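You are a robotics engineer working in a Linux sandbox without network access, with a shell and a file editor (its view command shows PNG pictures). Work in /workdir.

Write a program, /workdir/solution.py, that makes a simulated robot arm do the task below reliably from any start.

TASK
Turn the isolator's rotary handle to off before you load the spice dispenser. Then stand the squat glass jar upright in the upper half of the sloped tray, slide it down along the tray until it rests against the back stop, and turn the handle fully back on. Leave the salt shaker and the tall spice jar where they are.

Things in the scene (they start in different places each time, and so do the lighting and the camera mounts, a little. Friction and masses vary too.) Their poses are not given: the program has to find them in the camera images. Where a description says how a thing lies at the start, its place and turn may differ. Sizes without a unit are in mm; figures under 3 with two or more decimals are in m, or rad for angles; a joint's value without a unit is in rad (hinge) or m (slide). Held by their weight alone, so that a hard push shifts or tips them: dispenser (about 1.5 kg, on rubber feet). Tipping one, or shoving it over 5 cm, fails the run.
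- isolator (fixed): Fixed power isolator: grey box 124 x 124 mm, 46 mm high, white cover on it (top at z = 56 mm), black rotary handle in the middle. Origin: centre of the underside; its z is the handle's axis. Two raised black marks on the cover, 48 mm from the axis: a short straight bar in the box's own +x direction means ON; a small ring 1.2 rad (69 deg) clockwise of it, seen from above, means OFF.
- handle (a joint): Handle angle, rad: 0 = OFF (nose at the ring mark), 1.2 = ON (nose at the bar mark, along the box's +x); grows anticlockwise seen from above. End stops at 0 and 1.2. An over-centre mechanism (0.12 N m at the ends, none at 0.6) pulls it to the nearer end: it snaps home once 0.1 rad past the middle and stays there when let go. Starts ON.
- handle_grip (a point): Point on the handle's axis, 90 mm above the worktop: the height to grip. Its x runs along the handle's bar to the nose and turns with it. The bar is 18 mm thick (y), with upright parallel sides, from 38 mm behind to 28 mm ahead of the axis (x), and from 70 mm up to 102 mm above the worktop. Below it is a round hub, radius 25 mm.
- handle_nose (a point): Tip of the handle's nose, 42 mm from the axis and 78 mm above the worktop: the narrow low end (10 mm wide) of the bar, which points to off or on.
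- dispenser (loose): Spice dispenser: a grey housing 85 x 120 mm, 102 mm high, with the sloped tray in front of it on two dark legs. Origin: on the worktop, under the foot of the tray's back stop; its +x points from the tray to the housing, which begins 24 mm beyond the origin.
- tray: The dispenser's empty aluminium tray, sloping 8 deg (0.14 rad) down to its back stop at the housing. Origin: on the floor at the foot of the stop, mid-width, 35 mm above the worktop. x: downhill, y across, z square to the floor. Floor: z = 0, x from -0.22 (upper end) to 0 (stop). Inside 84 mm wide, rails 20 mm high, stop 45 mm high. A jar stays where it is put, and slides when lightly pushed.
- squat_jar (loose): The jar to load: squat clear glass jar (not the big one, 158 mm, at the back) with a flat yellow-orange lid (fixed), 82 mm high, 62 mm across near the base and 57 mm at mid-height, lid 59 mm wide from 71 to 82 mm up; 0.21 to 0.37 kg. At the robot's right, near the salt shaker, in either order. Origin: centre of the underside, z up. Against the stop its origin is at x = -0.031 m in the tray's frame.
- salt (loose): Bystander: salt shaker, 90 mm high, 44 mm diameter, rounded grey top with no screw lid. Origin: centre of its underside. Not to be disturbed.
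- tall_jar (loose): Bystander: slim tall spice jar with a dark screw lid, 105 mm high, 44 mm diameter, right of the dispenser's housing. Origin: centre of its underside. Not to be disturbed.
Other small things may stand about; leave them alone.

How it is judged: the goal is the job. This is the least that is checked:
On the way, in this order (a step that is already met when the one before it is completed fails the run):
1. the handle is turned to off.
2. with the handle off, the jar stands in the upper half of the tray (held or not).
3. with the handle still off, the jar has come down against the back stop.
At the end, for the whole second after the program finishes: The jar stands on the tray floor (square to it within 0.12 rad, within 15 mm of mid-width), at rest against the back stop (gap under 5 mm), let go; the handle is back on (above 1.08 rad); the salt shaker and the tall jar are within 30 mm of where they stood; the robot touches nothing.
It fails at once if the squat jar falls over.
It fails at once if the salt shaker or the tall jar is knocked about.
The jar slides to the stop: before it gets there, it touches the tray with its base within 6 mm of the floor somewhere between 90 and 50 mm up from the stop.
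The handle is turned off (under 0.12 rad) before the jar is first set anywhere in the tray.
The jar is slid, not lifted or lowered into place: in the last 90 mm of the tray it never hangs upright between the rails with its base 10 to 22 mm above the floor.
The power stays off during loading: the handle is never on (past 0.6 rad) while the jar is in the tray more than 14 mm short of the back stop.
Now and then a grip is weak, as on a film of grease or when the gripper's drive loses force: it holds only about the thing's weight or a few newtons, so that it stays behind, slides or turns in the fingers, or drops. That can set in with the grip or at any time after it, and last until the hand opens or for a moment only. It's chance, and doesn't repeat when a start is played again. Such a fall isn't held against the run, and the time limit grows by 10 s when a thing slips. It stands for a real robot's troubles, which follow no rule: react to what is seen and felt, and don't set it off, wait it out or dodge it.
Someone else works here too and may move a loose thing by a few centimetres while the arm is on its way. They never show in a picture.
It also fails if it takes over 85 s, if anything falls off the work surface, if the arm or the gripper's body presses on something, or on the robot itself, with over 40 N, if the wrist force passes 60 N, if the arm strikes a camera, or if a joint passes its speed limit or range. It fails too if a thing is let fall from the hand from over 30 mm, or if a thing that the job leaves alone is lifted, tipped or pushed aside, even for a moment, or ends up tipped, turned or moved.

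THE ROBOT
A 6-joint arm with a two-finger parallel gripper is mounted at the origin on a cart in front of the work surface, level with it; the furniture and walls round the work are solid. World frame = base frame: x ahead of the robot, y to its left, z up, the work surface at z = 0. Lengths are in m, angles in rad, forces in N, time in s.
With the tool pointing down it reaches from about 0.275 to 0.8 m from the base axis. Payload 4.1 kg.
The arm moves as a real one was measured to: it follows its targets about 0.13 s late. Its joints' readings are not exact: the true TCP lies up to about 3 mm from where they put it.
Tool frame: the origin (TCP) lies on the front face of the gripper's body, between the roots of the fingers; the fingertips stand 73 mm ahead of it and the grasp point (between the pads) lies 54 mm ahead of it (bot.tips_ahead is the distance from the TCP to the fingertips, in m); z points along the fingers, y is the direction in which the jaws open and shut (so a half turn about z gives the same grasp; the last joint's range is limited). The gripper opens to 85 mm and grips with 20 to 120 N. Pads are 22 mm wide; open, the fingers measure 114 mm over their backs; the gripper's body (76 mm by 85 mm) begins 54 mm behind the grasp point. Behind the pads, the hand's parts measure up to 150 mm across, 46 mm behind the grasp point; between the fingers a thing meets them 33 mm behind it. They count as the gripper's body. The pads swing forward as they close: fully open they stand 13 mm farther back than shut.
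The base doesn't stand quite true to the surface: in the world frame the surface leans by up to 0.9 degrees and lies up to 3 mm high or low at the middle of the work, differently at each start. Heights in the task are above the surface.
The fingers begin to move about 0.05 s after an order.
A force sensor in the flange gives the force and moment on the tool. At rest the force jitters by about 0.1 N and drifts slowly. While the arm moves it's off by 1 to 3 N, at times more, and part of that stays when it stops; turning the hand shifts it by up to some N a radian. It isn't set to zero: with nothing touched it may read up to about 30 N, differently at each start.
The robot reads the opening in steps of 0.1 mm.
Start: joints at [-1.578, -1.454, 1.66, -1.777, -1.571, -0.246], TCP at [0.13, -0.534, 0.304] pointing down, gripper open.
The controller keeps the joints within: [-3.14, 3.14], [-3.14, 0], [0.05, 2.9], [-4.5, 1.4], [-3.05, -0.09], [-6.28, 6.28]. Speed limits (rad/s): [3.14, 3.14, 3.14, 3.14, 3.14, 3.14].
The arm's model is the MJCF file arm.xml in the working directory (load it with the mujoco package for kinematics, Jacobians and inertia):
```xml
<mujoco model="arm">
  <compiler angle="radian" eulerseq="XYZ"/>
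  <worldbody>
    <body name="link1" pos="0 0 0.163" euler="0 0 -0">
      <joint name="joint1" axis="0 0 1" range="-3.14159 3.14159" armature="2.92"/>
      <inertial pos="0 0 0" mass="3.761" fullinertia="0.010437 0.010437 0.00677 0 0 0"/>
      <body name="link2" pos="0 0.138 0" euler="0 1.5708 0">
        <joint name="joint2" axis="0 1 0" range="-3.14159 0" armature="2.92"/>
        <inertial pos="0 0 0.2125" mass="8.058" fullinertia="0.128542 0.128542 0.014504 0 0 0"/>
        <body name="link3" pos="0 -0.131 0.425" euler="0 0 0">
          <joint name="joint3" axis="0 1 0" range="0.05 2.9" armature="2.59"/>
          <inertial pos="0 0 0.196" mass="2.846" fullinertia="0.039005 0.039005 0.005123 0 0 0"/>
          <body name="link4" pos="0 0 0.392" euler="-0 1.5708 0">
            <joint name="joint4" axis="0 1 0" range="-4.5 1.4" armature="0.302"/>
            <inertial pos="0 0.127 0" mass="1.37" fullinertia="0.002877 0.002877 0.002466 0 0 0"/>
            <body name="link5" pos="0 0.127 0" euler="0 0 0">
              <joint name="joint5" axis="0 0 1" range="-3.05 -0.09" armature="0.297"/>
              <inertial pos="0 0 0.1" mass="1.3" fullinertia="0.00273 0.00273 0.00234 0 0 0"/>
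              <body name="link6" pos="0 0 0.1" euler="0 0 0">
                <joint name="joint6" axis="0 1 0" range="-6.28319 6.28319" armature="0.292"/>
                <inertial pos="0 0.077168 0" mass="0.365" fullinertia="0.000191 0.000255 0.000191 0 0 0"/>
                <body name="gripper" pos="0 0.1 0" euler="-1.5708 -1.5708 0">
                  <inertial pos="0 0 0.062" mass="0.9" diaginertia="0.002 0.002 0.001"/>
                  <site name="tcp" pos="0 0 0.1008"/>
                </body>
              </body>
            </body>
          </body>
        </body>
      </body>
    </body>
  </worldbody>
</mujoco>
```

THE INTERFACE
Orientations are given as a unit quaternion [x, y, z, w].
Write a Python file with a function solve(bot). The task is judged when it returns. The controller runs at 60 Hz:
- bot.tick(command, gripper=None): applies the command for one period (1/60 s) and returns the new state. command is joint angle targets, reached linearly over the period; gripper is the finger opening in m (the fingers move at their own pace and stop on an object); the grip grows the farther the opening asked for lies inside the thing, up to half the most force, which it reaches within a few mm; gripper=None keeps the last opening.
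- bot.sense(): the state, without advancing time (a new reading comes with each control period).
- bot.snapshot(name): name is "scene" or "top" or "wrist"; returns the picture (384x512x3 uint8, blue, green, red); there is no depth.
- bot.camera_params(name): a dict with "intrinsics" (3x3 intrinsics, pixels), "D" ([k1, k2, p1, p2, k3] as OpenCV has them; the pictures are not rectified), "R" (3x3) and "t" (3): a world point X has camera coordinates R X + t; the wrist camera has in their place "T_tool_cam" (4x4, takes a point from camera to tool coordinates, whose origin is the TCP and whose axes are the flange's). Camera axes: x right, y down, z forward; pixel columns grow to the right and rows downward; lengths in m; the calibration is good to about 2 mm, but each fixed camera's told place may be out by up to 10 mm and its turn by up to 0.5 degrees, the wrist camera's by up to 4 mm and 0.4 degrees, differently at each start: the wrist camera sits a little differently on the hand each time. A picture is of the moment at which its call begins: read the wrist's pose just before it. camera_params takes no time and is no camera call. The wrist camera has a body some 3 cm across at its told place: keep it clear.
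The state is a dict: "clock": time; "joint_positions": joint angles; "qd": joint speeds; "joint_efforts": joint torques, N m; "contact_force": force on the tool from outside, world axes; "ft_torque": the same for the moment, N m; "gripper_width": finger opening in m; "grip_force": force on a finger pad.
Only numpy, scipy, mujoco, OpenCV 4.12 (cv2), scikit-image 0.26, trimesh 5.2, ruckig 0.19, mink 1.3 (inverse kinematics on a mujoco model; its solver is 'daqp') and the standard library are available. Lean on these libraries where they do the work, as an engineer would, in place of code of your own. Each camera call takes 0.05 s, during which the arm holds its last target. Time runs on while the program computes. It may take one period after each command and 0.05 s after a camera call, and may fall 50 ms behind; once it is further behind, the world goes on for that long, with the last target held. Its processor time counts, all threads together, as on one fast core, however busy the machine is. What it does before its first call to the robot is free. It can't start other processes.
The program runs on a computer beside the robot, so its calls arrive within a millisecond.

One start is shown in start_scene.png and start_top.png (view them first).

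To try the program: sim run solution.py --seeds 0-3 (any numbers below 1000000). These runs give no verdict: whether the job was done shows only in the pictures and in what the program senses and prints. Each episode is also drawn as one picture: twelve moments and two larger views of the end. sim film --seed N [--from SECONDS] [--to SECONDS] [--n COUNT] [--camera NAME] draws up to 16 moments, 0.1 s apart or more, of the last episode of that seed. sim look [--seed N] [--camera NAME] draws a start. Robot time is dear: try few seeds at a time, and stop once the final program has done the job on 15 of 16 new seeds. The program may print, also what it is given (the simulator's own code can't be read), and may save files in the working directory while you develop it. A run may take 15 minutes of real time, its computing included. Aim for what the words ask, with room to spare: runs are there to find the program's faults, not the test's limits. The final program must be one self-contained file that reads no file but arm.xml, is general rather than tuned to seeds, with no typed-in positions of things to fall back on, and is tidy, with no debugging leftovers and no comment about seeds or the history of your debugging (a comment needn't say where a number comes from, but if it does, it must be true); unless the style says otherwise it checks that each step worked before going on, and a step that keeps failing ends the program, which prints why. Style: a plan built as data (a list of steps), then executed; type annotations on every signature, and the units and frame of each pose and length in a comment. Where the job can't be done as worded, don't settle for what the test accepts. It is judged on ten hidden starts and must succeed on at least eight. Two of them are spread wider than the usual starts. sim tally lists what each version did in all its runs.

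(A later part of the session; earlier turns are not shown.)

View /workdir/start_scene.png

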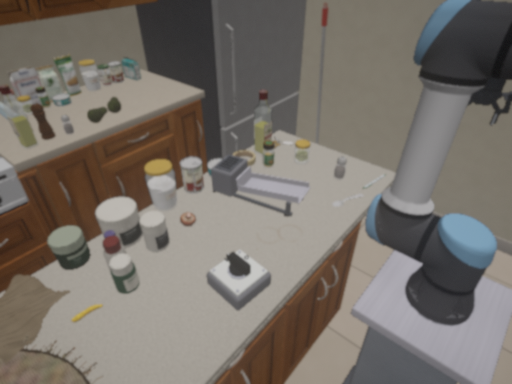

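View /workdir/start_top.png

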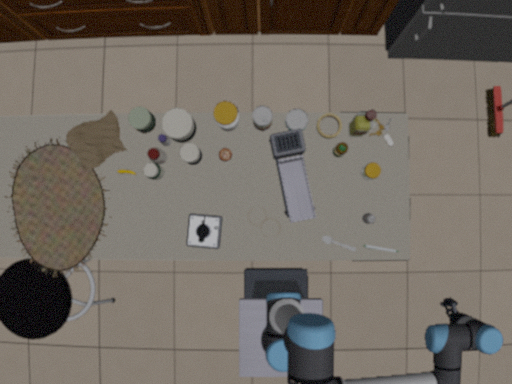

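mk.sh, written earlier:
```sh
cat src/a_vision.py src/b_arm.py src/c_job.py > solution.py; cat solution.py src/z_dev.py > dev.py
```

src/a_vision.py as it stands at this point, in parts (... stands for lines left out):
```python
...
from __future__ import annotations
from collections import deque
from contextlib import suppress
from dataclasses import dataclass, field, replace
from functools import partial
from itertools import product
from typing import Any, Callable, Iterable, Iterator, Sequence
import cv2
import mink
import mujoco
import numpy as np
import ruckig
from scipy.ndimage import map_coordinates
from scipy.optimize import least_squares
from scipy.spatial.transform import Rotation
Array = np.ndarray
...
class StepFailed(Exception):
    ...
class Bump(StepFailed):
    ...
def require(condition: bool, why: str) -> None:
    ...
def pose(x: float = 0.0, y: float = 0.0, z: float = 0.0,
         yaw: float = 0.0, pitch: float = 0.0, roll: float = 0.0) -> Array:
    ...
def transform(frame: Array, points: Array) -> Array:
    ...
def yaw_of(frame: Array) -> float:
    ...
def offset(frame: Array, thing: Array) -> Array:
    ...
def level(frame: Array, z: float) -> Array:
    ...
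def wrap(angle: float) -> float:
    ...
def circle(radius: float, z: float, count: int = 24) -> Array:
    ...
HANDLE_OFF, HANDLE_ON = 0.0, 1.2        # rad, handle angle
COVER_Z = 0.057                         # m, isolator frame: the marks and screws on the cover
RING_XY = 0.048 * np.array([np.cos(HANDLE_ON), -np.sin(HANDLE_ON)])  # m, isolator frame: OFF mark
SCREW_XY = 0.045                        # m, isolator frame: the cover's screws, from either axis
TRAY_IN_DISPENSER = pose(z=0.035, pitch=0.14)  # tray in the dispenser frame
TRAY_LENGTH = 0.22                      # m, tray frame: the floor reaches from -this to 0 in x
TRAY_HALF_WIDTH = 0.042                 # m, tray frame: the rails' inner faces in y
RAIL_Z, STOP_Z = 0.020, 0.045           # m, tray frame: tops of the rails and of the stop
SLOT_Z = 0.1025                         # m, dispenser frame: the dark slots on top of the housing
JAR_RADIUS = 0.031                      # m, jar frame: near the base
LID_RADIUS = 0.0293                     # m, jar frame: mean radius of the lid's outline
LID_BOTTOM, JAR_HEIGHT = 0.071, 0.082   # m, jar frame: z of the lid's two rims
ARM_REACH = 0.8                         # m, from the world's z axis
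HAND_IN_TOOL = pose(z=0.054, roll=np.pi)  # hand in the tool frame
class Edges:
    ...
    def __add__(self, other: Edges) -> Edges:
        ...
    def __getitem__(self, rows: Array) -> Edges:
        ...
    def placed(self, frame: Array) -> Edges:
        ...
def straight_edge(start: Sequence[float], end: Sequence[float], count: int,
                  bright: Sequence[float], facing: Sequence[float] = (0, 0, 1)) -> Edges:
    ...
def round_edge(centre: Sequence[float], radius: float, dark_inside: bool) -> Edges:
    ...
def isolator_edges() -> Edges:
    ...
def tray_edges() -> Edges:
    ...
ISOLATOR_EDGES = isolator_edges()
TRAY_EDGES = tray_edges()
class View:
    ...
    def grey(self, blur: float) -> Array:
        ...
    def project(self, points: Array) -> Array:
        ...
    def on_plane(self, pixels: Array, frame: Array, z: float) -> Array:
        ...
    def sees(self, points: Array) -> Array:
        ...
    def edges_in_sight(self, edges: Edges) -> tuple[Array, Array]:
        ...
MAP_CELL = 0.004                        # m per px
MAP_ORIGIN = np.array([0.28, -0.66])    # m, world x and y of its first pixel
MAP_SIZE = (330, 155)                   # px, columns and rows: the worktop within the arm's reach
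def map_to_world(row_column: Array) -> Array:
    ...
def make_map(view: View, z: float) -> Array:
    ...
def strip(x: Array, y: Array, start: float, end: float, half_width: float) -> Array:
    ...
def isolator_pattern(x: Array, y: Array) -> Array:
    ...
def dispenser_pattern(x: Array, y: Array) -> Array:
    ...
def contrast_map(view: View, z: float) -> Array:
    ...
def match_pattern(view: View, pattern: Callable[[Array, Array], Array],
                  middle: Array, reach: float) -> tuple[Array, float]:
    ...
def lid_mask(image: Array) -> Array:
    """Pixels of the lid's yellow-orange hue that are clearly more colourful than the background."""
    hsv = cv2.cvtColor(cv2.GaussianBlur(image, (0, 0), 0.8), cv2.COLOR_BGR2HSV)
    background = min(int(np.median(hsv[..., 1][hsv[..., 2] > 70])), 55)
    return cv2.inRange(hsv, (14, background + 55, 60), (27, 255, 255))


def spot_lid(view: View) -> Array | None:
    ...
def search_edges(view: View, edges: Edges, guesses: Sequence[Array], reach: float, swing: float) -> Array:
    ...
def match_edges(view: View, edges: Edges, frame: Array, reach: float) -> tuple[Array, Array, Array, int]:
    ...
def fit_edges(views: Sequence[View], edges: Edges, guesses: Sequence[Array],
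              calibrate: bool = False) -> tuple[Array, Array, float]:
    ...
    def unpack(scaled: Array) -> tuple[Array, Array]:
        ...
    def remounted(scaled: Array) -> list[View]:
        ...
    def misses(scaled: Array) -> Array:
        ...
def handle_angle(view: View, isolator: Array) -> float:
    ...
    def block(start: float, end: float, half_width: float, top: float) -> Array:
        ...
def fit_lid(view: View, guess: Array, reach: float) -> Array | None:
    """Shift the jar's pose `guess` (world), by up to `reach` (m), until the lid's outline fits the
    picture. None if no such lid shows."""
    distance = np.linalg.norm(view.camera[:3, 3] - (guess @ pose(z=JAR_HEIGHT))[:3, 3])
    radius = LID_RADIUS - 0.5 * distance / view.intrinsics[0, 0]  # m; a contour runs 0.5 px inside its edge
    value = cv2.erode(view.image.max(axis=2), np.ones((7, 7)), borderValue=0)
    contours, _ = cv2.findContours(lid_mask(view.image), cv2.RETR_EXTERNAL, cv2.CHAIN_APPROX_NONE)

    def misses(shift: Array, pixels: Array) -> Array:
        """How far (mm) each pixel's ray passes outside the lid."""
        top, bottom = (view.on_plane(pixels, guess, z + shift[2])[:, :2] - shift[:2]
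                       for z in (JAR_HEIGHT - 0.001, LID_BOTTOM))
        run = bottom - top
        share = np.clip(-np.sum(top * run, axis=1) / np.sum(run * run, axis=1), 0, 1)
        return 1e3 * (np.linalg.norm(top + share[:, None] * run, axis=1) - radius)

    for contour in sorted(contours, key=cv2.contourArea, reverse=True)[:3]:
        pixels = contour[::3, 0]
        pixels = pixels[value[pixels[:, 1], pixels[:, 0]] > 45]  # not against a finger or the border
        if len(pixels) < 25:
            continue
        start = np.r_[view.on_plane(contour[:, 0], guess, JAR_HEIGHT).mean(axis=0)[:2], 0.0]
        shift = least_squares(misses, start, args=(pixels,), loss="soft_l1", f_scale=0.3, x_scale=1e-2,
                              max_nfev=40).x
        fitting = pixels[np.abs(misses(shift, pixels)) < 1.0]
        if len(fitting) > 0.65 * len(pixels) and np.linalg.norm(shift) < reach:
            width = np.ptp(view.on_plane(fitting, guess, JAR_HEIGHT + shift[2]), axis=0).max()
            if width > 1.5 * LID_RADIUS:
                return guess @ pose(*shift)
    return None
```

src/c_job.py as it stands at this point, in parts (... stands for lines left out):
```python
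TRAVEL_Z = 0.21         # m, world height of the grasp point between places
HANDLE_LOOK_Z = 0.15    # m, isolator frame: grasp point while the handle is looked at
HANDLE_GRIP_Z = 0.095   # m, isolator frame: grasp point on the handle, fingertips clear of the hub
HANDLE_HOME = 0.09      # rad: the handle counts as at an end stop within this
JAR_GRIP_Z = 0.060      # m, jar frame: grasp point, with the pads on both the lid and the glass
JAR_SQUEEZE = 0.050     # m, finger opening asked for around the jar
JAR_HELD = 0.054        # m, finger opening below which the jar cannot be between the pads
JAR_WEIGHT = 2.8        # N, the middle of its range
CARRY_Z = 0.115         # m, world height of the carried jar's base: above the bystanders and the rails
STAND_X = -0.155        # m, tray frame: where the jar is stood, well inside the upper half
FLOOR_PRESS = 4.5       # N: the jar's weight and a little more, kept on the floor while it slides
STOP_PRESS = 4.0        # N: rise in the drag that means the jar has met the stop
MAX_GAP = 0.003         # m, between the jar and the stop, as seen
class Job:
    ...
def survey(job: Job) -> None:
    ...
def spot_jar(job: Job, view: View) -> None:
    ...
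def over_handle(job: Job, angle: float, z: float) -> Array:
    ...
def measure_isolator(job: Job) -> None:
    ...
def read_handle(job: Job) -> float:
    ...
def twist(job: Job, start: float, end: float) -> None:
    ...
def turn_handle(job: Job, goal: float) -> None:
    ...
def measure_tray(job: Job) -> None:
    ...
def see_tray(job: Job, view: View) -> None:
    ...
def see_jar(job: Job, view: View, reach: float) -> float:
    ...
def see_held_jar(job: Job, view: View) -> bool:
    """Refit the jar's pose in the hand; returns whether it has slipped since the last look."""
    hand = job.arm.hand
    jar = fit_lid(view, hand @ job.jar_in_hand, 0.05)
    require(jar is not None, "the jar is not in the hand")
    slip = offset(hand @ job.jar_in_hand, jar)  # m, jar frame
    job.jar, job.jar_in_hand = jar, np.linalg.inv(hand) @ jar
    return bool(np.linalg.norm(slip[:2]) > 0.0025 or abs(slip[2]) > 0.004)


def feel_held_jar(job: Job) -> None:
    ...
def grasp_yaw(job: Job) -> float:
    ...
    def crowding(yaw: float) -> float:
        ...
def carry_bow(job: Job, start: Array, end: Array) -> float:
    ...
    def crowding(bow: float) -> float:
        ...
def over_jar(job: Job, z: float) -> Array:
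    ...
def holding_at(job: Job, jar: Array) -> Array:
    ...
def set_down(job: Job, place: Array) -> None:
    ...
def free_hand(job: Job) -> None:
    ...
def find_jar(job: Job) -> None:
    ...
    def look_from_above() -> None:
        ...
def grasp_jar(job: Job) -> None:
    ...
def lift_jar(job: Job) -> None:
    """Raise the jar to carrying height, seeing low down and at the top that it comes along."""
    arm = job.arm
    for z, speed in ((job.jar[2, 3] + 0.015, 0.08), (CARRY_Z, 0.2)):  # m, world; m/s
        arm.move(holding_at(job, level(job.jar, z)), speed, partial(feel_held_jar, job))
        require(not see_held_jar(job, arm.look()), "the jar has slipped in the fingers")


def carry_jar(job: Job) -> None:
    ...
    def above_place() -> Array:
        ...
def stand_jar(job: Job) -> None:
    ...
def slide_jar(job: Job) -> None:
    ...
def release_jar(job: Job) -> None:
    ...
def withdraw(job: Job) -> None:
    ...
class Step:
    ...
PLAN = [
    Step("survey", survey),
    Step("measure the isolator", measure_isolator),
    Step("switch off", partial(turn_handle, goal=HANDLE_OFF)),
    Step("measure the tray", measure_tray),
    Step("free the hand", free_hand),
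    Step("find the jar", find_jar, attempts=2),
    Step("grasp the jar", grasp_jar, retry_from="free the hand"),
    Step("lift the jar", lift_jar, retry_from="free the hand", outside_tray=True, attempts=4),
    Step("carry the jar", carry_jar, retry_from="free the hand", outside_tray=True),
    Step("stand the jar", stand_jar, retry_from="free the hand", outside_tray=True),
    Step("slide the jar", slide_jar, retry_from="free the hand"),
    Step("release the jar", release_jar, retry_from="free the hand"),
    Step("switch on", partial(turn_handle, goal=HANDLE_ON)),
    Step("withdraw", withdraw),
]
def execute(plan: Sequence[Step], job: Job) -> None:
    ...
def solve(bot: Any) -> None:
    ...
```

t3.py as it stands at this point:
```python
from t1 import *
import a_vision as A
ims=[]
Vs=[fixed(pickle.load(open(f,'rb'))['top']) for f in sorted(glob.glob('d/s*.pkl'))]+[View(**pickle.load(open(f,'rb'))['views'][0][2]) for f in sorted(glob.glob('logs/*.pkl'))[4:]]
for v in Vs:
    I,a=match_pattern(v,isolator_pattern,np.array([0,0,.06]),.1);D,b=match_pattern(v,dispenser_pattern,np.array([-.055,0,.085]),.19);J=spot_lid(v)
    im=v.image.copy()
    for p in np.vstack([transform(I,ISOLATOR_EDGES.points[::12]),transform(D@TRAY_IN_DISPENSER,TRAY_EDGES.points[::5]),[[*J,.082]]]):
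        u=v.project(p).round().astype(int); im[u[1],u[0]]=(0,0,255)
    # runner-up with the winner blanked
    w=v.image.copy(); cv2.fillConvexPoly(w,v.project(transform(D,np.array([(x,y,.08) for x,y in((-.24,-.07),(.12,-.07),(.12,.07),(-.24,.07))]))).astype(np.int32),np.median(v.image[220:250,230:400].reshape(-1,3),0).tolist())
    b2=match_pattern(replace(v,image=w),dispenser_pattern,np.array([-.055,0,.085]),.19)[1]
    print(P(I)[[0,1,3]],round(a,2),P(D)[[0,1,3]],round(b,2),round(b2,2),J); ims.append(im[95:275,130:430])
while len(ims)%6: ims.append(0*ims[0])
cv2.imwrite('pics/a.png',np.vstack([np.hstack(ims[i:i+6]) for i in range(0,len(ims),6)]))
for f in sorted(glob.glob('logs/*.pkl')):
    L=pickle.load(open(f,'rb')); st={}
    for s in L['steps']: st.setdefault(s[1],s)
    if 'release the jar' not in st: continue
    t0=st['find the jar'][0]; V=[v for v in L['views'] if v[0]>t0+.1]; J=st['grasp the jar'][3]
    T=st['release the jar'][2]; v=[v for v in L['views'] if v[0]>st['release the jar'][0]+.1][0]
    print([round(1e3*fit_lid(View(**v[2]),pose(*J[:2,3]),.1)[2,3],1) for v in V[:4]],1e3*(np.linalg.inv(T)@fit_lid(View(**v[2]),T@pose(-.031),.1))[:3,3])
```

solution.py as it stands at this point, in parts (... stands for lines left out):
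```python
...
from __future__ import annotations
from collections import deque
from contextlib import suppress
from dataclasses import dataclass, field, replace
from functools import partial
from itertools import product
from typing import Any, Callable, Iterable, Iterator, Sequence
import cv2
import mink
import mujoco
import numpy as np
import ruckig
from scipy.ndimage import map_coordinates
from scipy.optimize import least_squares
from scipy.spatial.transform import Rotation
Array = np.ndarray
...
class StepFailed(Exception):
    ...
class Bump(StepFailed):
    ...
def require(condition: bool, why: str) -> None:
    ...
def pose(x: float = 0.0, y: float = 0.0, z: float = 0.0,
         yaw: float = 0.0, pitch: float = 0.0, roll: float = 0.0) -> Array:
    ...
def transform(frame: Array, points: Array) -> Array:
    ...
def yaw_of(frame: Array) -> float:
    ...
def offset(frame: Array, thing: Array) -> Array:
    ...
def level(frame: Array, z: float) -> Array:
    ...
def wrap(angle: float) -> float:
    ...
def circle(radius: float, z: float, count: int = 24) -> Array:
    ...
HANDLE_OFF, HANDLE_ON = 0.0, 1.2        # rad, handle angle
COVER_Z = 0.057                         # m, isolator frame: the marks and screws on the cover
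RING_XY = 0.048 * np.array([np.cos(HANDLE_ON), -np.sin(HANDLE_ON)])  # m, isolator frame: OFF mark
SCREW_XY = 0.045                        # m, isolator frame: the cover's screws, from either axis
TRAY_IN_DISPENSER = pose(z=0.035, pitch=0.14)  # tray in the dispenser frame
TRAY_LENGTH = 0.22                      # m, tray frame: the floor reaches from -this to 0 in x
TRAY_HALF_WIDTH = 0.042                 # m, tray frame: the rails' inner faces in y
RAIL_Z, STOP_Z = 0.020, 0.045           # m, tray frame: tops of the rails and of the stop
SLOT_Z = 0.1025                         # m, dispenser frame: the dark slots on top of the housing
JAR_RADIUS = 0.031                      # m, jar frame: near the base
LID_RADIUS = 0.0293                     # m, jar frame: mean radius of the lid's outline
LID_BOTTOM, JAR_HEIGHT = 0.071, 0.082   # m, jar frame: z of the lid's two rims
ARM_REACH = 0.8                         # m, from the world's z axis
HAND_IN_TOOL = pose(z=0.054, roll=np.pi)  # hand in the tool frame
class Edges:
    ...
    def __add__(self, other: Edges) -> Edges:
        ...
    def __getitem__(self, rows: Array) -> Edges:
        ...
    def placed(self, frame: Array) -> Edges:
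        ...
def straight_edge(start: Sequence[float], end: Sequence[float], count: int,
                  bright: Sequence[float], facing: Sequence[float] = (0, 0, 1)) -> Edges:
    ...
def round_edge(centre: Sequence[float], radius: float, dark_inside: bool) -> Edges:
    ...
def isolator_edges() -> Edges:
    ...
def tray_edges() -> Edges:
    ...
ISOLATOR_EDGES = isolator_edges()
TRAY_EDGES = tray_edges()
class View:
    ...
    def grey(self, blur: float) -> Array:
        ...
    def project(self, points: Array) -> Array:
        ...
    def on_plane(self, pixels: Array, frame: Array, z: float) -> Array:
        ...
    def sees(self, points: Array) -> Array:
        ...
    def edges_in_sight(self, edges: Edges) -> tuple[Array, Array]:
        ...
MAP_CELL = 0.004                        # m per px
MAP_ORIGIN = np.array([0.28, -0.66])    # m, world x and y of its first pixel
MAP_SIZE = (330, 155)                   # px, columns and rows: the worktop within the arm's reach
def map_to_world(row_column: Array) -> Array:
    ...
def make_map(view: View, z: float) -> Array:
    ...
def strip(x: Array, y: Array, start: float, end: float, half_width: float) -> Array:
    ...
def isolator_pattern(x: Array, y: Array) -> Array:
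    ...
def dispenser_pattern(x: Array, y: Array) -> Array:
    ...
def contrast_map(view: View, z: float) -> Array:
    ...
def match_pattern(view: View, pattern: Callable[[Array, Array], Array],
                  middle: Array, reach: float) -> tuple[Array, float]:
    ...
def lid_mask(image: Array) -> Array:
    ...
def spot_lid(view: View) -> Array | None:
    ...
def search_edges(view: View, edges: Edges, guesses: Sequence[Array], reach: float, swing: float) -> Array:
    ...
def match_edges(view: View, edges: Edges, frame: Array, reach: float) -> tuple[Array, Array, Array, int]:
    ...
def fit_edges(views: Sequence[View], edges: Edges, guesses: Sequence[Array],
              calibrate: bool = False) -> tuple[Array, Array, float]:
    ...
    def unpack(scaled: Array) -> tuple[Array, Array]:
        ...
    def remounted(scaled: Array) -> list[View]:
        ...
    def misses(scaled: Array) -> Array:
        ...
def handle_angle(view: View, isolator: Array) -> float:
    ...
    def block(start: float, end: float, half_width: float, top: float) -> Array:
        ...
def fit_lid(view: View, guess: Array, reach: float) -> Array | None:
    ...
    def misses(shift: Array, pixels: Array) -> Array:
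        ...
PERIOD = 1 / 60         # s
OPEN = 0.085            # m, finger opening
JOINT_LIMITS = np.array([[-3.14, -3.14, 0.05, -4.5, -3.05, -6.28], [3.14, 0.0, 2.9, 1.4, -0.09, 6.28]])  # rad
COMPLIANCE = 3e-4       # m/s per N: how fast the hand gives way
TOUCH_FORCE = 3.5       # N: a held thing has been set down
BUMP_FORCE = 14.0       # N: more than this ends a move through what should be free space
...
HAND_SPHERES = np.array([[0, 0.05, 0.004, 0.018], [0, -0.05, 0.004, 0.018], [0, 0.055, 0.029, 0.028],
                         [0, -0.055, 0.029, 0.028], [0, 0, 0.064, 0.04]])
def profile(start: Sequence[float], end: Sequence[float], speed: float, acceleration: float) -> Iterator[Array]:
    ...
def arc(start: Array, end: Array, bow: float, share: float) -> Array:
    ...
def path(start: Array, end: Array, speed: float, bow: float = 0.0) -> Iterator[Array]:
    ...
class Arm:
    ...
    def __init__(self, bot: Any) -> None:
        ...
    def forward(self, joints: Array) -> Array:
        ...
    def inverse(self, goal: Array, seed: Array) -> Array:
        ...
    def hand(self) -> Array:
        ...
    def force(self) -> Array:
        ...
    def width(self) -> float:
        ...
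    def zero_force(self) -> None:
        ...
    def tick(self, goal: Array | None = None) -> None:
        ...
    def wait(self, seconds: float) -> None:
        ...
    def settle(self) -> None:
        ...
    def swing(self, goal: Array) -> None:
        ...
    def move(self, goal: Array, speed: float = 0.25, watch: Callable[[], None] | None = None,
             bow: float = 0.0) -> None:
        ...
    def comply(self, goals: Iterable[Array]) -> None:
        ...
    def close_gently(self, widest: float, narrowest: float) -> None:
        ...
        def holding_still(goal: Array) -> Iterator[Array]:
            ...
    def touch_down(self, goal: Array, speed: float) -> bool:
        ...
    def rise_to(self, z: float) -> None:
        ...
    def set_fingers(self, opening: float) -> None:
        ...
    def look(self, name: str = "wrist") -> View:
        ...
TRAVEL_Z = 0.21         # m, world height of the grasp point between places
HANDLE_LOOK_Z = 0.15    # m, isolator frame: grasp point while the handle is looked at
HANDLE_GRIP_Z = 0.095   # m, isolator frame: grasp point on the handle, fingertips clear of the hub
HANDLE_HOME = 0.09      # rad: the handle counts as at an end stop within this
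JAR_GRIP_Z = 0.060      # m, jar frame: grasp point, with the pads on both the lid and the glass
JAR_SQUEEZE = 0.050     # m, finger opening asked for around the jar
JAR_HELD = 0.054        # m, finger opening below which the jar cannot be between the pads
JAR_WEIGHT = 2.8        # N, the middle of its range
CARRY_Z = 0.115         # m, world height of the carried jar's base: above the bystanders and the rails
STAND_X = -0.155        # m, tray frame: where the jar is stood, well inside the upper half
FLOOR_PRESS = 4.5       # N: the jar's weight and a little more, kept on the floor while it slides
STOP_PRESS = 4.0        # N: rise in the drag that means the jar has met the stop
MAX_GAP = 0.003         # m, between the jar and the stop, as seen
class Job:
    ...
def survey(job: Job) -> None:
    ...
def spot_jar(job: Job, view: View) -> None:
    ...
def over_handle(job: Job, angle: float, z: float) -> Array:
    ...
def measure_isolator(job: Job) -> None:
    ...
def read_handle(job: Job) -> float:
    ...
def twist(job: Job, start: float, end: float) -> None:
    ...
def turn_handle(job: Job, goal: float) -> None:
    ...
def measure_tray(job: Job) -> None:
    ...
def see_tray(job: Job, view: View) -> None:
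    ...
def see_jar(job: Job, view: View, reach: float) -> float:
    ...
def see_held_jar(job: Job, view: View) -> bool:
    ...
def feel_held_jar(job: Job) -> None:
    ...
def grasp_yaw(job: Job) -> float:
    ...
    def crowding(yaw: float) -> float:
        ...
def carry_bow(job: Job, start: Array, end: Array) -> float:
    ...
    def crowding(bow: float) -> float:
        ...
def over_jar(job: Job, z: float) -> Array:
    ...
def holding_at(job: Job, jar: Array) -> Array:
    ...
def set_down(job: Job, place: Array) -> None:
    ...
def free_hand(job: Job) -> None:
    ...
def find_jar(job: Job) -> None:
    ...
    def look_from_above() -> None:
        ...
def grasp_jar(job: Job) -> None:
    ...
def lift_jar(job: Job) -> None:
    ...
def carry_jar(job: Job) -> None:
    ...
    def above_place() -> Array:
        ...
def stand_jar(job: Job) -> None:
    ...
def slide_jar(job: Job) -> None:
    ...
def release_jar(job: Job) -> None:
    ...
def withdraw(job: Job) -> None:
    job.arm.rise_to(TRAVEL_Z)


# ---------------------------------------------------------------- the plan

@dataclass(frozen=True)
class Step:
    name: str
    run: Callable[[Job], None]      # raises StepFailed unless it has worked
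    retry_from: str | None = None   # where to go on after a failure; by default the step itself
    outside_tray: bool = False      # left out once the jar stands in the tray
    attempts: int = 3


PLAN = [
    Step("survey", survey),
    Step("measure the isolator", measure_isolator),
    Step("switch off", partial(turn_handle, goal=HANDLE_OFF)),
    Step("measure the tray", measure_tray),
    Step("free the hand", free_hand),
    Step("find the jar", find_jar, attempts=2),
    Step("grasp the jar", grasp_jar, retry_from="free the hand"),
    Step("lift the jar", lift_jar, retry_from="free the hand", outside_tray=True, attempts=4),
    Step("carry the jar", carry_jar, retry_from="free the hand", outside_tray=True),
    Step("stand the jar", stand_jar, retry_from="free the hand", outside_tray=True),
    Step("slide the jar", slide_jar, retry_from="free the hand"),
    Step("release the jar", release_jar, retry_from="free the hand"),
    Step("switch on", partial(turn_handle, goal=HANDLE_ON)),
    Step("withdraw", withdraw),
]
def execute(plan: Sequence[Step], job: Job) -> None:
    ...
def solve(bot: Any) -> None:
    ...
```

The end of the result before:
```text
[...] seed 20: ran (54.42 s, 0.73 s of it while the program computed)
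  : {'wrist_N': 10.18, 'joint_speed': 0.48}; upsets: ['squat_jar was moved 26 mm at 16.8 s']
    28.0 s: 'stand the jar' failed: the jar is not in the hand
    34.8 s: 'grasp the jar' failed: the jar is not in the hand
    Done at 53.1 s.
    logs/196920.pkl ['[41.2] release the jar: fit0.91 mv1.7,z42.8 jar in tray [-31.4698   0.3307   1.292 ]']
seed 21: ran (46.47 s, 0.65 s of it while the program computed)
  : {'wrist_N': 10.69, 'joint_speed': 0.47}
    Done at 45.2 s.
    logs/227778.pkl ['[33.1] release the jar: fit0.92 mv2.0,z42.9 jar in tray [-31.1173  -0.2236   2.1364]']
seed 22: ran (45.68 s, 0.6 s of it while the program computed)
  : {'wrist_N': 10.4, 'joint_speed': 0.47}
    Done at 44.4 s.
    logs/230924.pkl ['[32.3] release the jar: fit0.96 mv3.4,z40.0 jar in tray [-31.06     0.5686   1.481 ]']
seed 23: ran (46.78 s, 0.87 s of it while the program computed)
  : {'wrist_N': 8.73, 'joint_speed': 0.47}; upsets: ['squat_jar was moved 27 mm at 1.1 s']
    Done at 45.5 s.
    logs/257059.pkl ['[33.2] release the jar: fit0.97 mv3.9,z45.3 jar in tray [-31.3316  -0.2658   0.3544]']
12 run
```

```bash
cd /workdir; python - <<'E'
import pickle
from solution import *
R=[]
for f,t in (('71339',25.3),('114948',25.3),('220530',25.6),('196920',27.9)):
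    L=pickle.load(open(f'logs/{f}.pkl','rb')); v=min(L['views'],key=lambda v:abs(v[0]-t)); im=v[2]['image']
    R.append(np.vstack([im,cv2.cvtColor(lid_mask(im),8)])); print('\n'.join(L['txt'][4:11]))
cv2.imwrite('pics/a.png',np.hstack(R))
E
```

View /workdir/pics/a.png

```text
[15.9] free the hand:  
[15.9] find the jar: mv9.0,z7.3 
[17.3] grasp the jar: mv0.3,z6.5 mv0.4,z6.0 held[  0.9  -1.2 -59.9] [ 0.5011 -0.1907  0.067  -0.1653  0.      0.    ] w 0.0577
[20.9] lift the jar: held[  0.8  -1.1 -60.2] held[  0.9  -1.2 -59.9] 
[23.0] carry the jar:  [ 0.5727  0.1155  0.0383 -0.1653  0.1314 -0.0008]
[25.4] free the hand:  
[25.4] free the hand:  
[15.7] free the hand:  
[15.7] find the jar: mv28.0,z7.1 
[17.2] grasp the jar: mv0.9,z7.6 mv0.5,z7.2 held[  0.8   0.2 -61. ] [ 0.5168 -0.3084  0.0678 -0.0802  0.      0.    ] w 0.0577
[20.8] lift the jar: held[  0.8   0.2 -61. ] held[  0.8   0.2 -61.1] 
[22.8] carry the jar:  [ 0.5506  0.0416  0.0381 -0.0802  0.1415  0.    ]
[25.4] free the hand:  
[25.5] free the hand:  
[15.6] free the hand:  
[15.6] find the jar: mv16.7,z-1.5 
[17.1] grasp the jar: mv0.2,z-2.0 mv0.5,z-1.3 held[  0.9  -0.8 -59.8] [ 0.4773 -0.2656  0.0587 -0.2275  0.      0.    ] w 0.0581
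[20.8] lift the jar: held[  0.8  -0.7 -60. ] held[  1.4  -1.4 -58.2] 
[22.8] carry the jar:  [ 0.5688  0.1182  0.0346 -0.2275  0.1343  0.0057]
[25.7] free the hand:  
[25.7] free the hand: held[  3.2  -2.1 -53.6] held[  0.7  -0.7 -60.1] 
[15.6] free the hand:  
[15.6] find the jar: mv36.9,z8.1 
[17.6] grasp the jar: mv0.8,z8.2 mv0.5,z7.9 held[  1.   -0.8 -59.9] [ 0.5535 -0.4031  0.0686  0.1421  0.      0.    ] w 0.0578
[21.3] lift the jar: held[  1.   -0.8 -59.9] held[  0.9  -0.8 -60.2] 
[23.3] carry the jar: held[  2.8  -1.1 -55.3] fit1.00 [ 0.584   0.0249  0.0377  0.0085  0.1381 -0.001 ]
[26.3] stand the jar: held[  3.4  -1.5 -53.4] cmd [-154.3545   -0.3581    8.332 ]
[28.0] free the hand:
```

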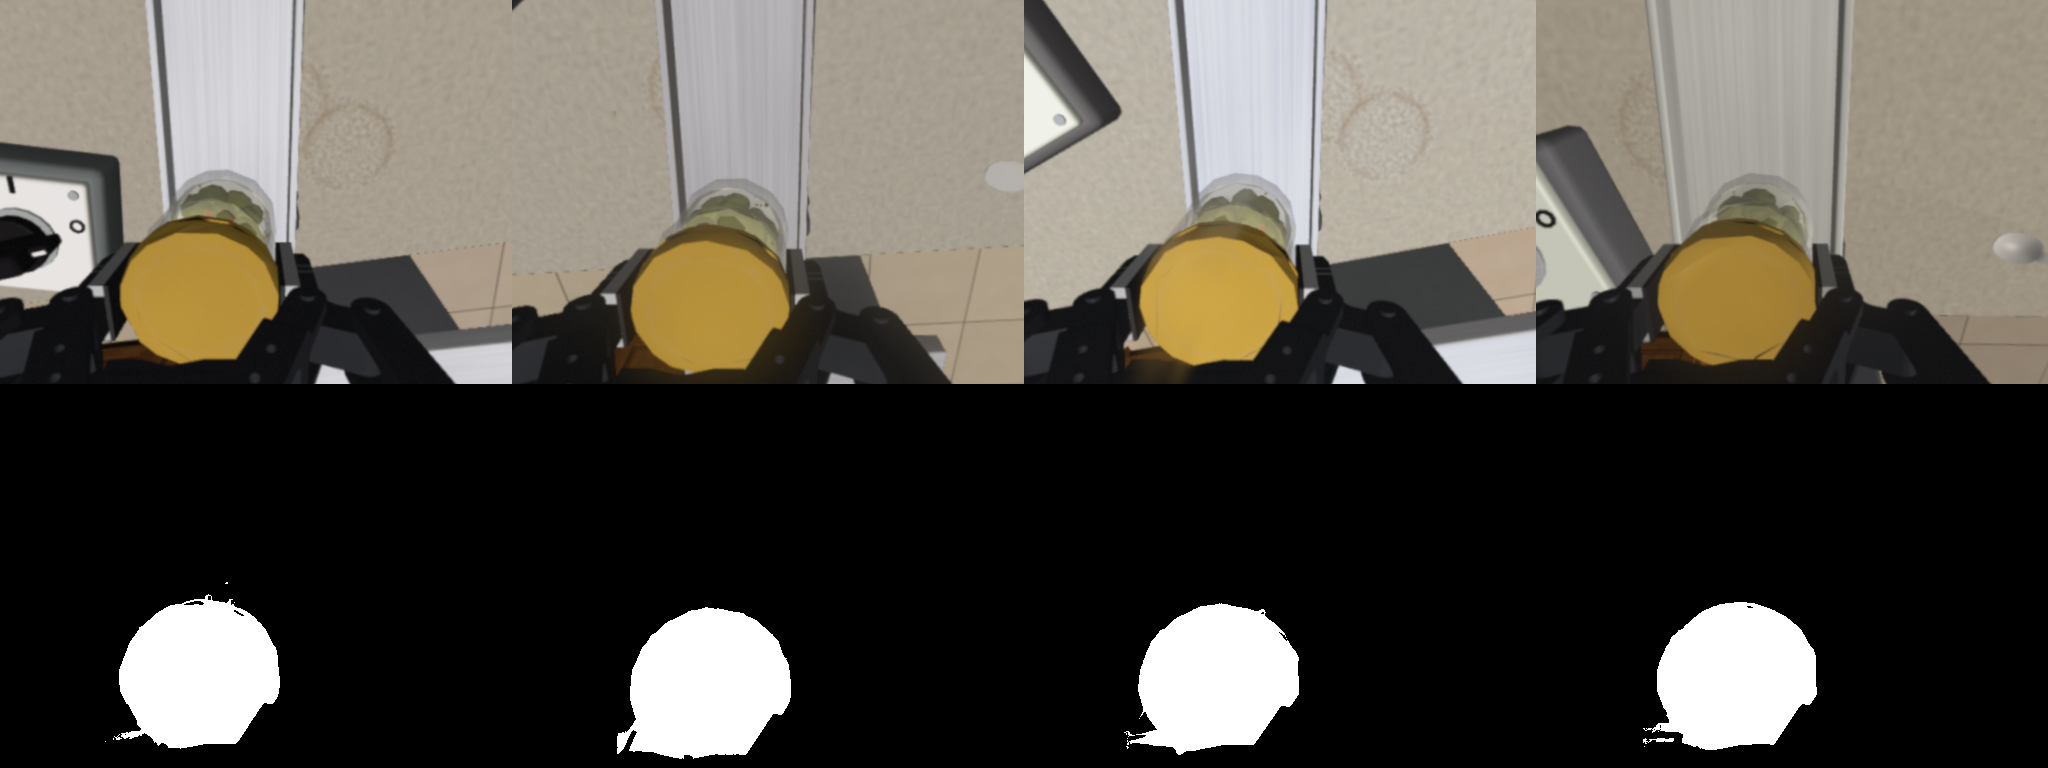

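```bash
cd /workdir; python - <<'E'
def rep(a,b):
    global s
    assert a in s,a; s=s.replace(a,b)
s=open('src/a_vision.py').read()
rep("(14, background + 55, 60), (27, 255, 255))","(17, background + 55, 45), (27, 255, 255))")
a=s.index("    value = cv2.erode(view.image"); b=s.index("    def misses(shift")
s=s[:a]+'''    mask = cv2.morphologyEx(lid_mask(view.image), cv2.MORPH_CLOSE, np.ones((3, 3)))
    mask = cv2.morphologyEx(mask, cv2.MORPH_OPEN, cv2.getStructuringElement(cv2.MORPH_ELLIPSE, (21, 21)))
    contours, _ = cv2.findContours(mask, cv2.RETR_EXTERNAL, cv2.CHAIN_APPROX_NONE)

'''+s[b:]
a=s.index("    for contour in sorted(contours, key=cv2.contourArea")
s=s[:a]+'''    for contour in sorted(contours, key=cv2.contourArea, reverse=True)[:3]:
        pixels = contour[::3, 0]
        shift = np.r_[view.on_plane(pixels, guess, JAR_HEIGHT).mean(axis=0)[:2], 0.0]
        for tolerance in (1.5, 0.5):  # mm; parts of the contour run along the fingers instead
            shift = least_squares(misses, shift, args=(pixels,), loss="cauchy", f_scale=tolerance,
                                  x_scale=1e-2, max_nfev=25).x
        rim = view.on_plane(pixels[np.abs(misses(shift, pixels)) < 1.0], guess, JAR_HEIGHT + shift[2]) - shift
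        sectors = np.unique(np.floor(np.degrees(np.arctan2(rim[:, 1], rim[:, 0])) / 10))
        if len(sectors) >= 18 and np.linalg.norm(shift) < reach:  # at least half the way round
            return guess @ pose(*shift)
    return None
'''
open('src/a_vision.py','w').write(s)
s=open('src/c_job.py').read()
rep('''returns whether it has slipped since the last look."""''','''returns whether it is seen to sit as it did at the last look."""''')
rep('''    require(jar is not None, "the jar is not in the hand")
''','''    if jar is None:
        feel_held_jar(job)
        return False
''')
rep("return bool(np.linalg.norm(slip[:2]) > 0.0025 or abs(slip[2]) > 0.004)","return bool(np.linalg.norm(slip[:2]) < 0.003 and abs(slip[2]) < 0.004)")
rep("require(not see_held_jar(","require(see_held_jar(")
open('src/c_job.py','w').write(s)
E
sh mk.sh; cat > t6.py <<'E'
import pickle,glob,time
from solution import *
import solution as S
np.set_printoptions(precision=1,suppress=True,linewidth=170)
bad=[];U=np.unique;cov=[]
def uq(x): r=U(x);cov.append(len(r));return r
for f in sorted(glob.glob('logs/*.pkl')):
    L=pickle.load(open(f,'rb')); T=np.array([l[2]['clock'] for l in L['log']]); H=[];hu=[];Z=[];C=[];C2=[]
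    st={}
    for s in L['steps']: st.setdefault(s[1],s)
    if 'grasp the jar' not in st: continue
    for t,n,v,h in L['views']:
        w=L['log'][min(np.searchsorted(T,t),len(T)-1)][2]['gripper_width']; v=View(**v)
        np.unique=uq
        if .055<w<.062:
            j=fit_lid(v,h@pose(z=-.06),.05); C.append(cov[-1])
            if j is None: bad.append(v.image)
            else: H.append(offset(h,j)*1e3)
            hu.append(cv2.cvtColor(v.image,cv2.COLOR_BGR2HSV)[300,205])
        elif st['find the jar'][0]+.1<t<st['grasp the jar'][0]+3.2:
            j=fit_lid(v,pose(*st['grasp the jar'][3][:2,3]),.1); Z.append(j[2,3]*1e3 if j is not None else np.nan); C2.append(cov[-1])
        np.unique=U
    H=np.array(H); print(f,len(H),H.mean(0),np.ptp(H,axis=0),min(C),hu[0],np.array(Z),C2)
print(len(bad))
E
python t6.py
```

```text
logs/114948.pkl 7 [  1.1  -0.3 -59.5] [0.1 0.2 0.6] 31 [ 21 171 179] [6.5 7.6 7.8] [36, 36, 33]
logs/11879.pkl 6 [  0.5  -0.4 -60.6] [0.2 0.1 0.3] 30 [ 21 171 192] [4.7 4.9 4.6] [36, 36, 36]
logs/158713.pkl 6 [  1.1   0.1 -62.9] [1.4 0.2 1.1] 27 [ 22 170 185] [-3.  -3.  -4.4] [36, 36, 29]
logs/164173.pkl 6 [  0.5   0.1 -60.6] [0.3 0.1 0.4] 31 [ 20 178 181] [0.6 1.9 2. ] [36, 36, 34]
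logs/196920.pkl 8 [  0.8  -0.3 -60.8] [0.5 0.2 1.5] 25 [ 20 174 170] [7.9 8.1 7.6] [36, 36, 33]
logs/220530.pkl 20 [  0.3  -0.1 -61.2] [0.2 0.1 0.6] 25 [ 21 168 197] [-1.4 -2.1 -3. ] [36, 36, 31]
logs/227778.pkl 6 [  0.3  -0.1 -61.7] [0.1 0.1 0.4] 26 [ 21 172 193] [5.9 5.7 4.4] [36, 36, 32]
logs/230924.pkl 6 [  0.1  -0.2 -61.8] [0.1 0.  0.6] 24 [ 21 168 185] [3.9 3.2 2. ] [36, 36, 30]
logs/257059.pkl 6 [  0.5   0.2 -61.2] [0.1 0.1 0.2] 29 [ 22 174 214] [8.9 9.4 8.6] [36, 36, 34]
logs/324045.pkl 4 [  0.3  -0.3 -61.6] [0.2 0.1 0.4] 25 [ 21 173 172] [ 0.9  0.2 -1. ] [36, 36, 30]
logs/326530.pkl 4 [  0.8  -0.5 -60.5] [0.1 0.1 0.5] 27 [ 21 176 184] [1.6 3.5 2.9] [36, 36, 33]
logs/433176.pkl 3 [  1.4  -0.2 -59.1] [0.1 0.  0.2] 23 [ 22 166 200] [-2.7 -4.  -5.4] [36, 36, 29]
logs/446114.pkl 4 [  1.1   0.1 -59.8] [0.1 0.  0.3] 26 [ 21 173 184] [-3.  -4.  -3.4] [36, 36, 36]
logs/448021.pkl 4 [  0.9  -0.1 -60. ] [0.  0.  0.2] 29 [ 21 174 204] [-1.1 -1.4] [36, 36]
logs/450474.pkl 4 [  1.6  -0.4 -59. ] [0.1 0.1 0.2] 23 [ 21 170 198] [3.1 3.3 1.2] [36, 36, 26]
logs/486630.pkl 3 [  1.3  -0.4 -59.6] [0.2 0.1 0.6] 24 [ 20 170 195] [4.7 4.5 3.8] [36, 36, 32]
logs/494251.pkl 3 [  1.3   0.1 -59.4] [0.1 0.1 0.2] 24 [ 21 173 181] [-1.5 -2.5 -3.1] [36, 36, 30]
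logs/512727.pkl 4 [  1.5   0.1 -59.5] [0.1 0.2 1.6] 21 [ 22 166 184] [3.7 3.  3.3 1.3] [36, 36, 35, 28]
logs/551997.pkl 4 [  0.7  -0.6 -60.7] [0.1 0.1 0.3] 24 [ 20 180 176] [-1.9 -1.2 -2.3] [36, 36, 30]
logs/559301.pkl 4 [  1.1   0.6 -60.3] [0.1 0.1 0.2] 27 [ 20 174 196] [2.4 2.5 1.7] [36, 36, 33]
logs/71339.pkl 7 [  0.2  -0.3 -61.8] [0.1 0.1 0.4] 28 [ 21 173 175] [6.8 6.5 5.6] [36, 36, 33]
logs/938405.pkl 6 [  0.6   0.2 -60.9] [0.1 0.1 0.4] 25 [ 21 172 182] [-1.7 -2.6 -3. ] [36, 36, 31]
logs/939287.pkl 6 [  0.1  -0.1 -62.3] [0.1 0.1 0.3] 25 [ 22 165 201] [-2.7 -3.7 -5.4] [36, 36, 28]
logs/939651.pkl 6 [ -0.4   0.3 -63.7] [0.4 0.1 0.3] 25 [ 22 166 184] [3.8 3.4 3.3 1.6] [36, 36, 35, 31]
logs/94082.pkl 6 [  0.8  -0.6 -60.2] [0.  0.  0.4] 30 [ 21 174 174] [2.5 3.6 3.6] [36, 36, 34]
logs/942555.pkl 6 [  0.4  -0.4 -61.8] [0.1 0.1 0.3] 25 [ 20 170 196] [4.5 4.4 3.8] [36, 36, 31]
logs/96812.pkl 6 [  1.1  -0.2 -60.3] [0.1 0.1 0.3] 26 [ 21 173 181] [-3.9 -4.2 -4.4] [36, 36, 34]
logs/97796.pkl 6 [  0.3  -0.1 -61. ] [0.2 0.2 0.7] 27 [ 21 172 188] [ 0.9  0.2 -0.3] [36, 36, 30]
0
```

```bash
cd /workdir; sed -i 's/len(sectors) >= 18 and np.linalg.norm(shift) < reach:  # at least half the way round/len(sectors) >= 16 and np.linalg.norm(shift) < reach:  # about half the way round, or more/' src/a_vision.py; sh mk.sh
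cat > inj.sh <<'E'
# name step delay duration extra_opening seed
cp dev.py inj_$1.py; cat >> inj_$1.py <<X
class _B:
    def __init__(s,b): s.b=b; s.t0=None; s.done=False
    def __getattr__(s,n): return getattr(s.b,n)
    def tick(s,q,gripper=None):
        st=s.b.sense(); t=st['clock']
        if s.t0 is None and _L['steps'] and _L['steps'][-1][1]=='$2': s.t0=t+$3; s.w=st['gripper_width']
        if s.t0 is not None and not s.done and t>=s.t0:
            if t>s.t0+$4 or gripper>.07: s.done=True
            else: gripper=s.w+$5
        return s.b.tick(q,gripper=gripper)
_s=solve
def solve(bot): _s(_B(bot))
X
sim run inj_$1.py --seeds $6 | grep -v -e printed -e '^1 run' | sed 's/peaks (.*limit)//'
E
sh inj.sh a "lift the jar" 0 9 0.002 12; sh inj.sh b "carry the jar" 0.6 0.05 0.002 16;  sh inj.sh c "carry the jar" 0.7 0.4 0.006 19; sh inj.sh d "stand the jar" 0 0.4 0.006 20; sh inj.sh e "slide the jar" 1.0 9 0.0015 21
```

```text
seed 12: ran (53.39 s, 0.69 s of it while the program computed)
  : {'wrist_N': 9.82, 'joint_speed': 0.47}
    21.7 s: 'lift the jar' failed: the jar has slipped in the fingers
    Done at 52.1 s.
    logs/424394.pkl ['[40.3] release the jar: fit0.97 mv1.0,z42.3 jar in tray [-30.9537  -0.882    0.3441]']
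seed 12 drawn, picture: /workdir/pics/film_70_12.png
seed 16: ran (50.18 s, 0.86 s of it while the program computed)
  : {'wrist_N': 9.13, 'joint_speed': 0.48}; upsets: ['squat_jar was moved 20 mm at 1.0 s']
    27.0 s: 'stand the jar' failed: the jar sits badly in the fingers
    Done at 48.8 s.
    logs/538971.pkl ['[37.6] release the jar: fit0.96 mv2.5,z43.5 jar in tray [-31.4718  -1.1098   1.0954]']
seed 16 drawn, picture: /workdir/pics/film_71_16.png
seed 19: ran (32.6 s, 1.03 s of it while the program computed)
  : {'wrist_N': 12.53, 'joint_speed': 0.48}
    24.4 s: 'carry the jar' failed: the jar has left the fingers
    29.6 s: 'find the jar' failed: the jar does not stand upright where it was
    31.2 s: 'find the jar' failed: the squat jar's lid is not in sight from above
    Giving up: 'find the jar' failed 2 times.
    logs/607062.pkl []
seed 19 drawn, picture: /workdir/pics/film_72_19.png
seed 20: ran (37.3 s, 0.62 s of it while the program computed)
  : {'wrist_N': 8.72, 'joint_speed': 0.48}; upsets: ['squat_jar was moved 26 mm at 16.7 s']
    26.8 s: 'stand the jar' failed: the jar has left the fingers
    32.0 s: 'find the jar' failed: the squat jar's lid is not in sight from above
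    36.0 s: 'find the jar' failed: the squat jar's lid is not in sight from above
    Giving up: 'find the jar' failed 2 times.
    logs/674077.pkl []
seed 20 drawn, picture: /workdir/pics/film_73_20.png
seed 21: ran (46.46 s, 0.57 s of it while the program computed)
  : {'wrist_N': 9.55, 'joint_speed': 0.47}
    Done at 45.2 s.
    logs/763503.pkl ['[33.1] release the jar: fit0.96 mv1.7,z42.4 jar in tray [-31.3663  -0.5567   1.6914]']
seed 21 drawn, picture: /workdir/pics/film_74_21.png
```

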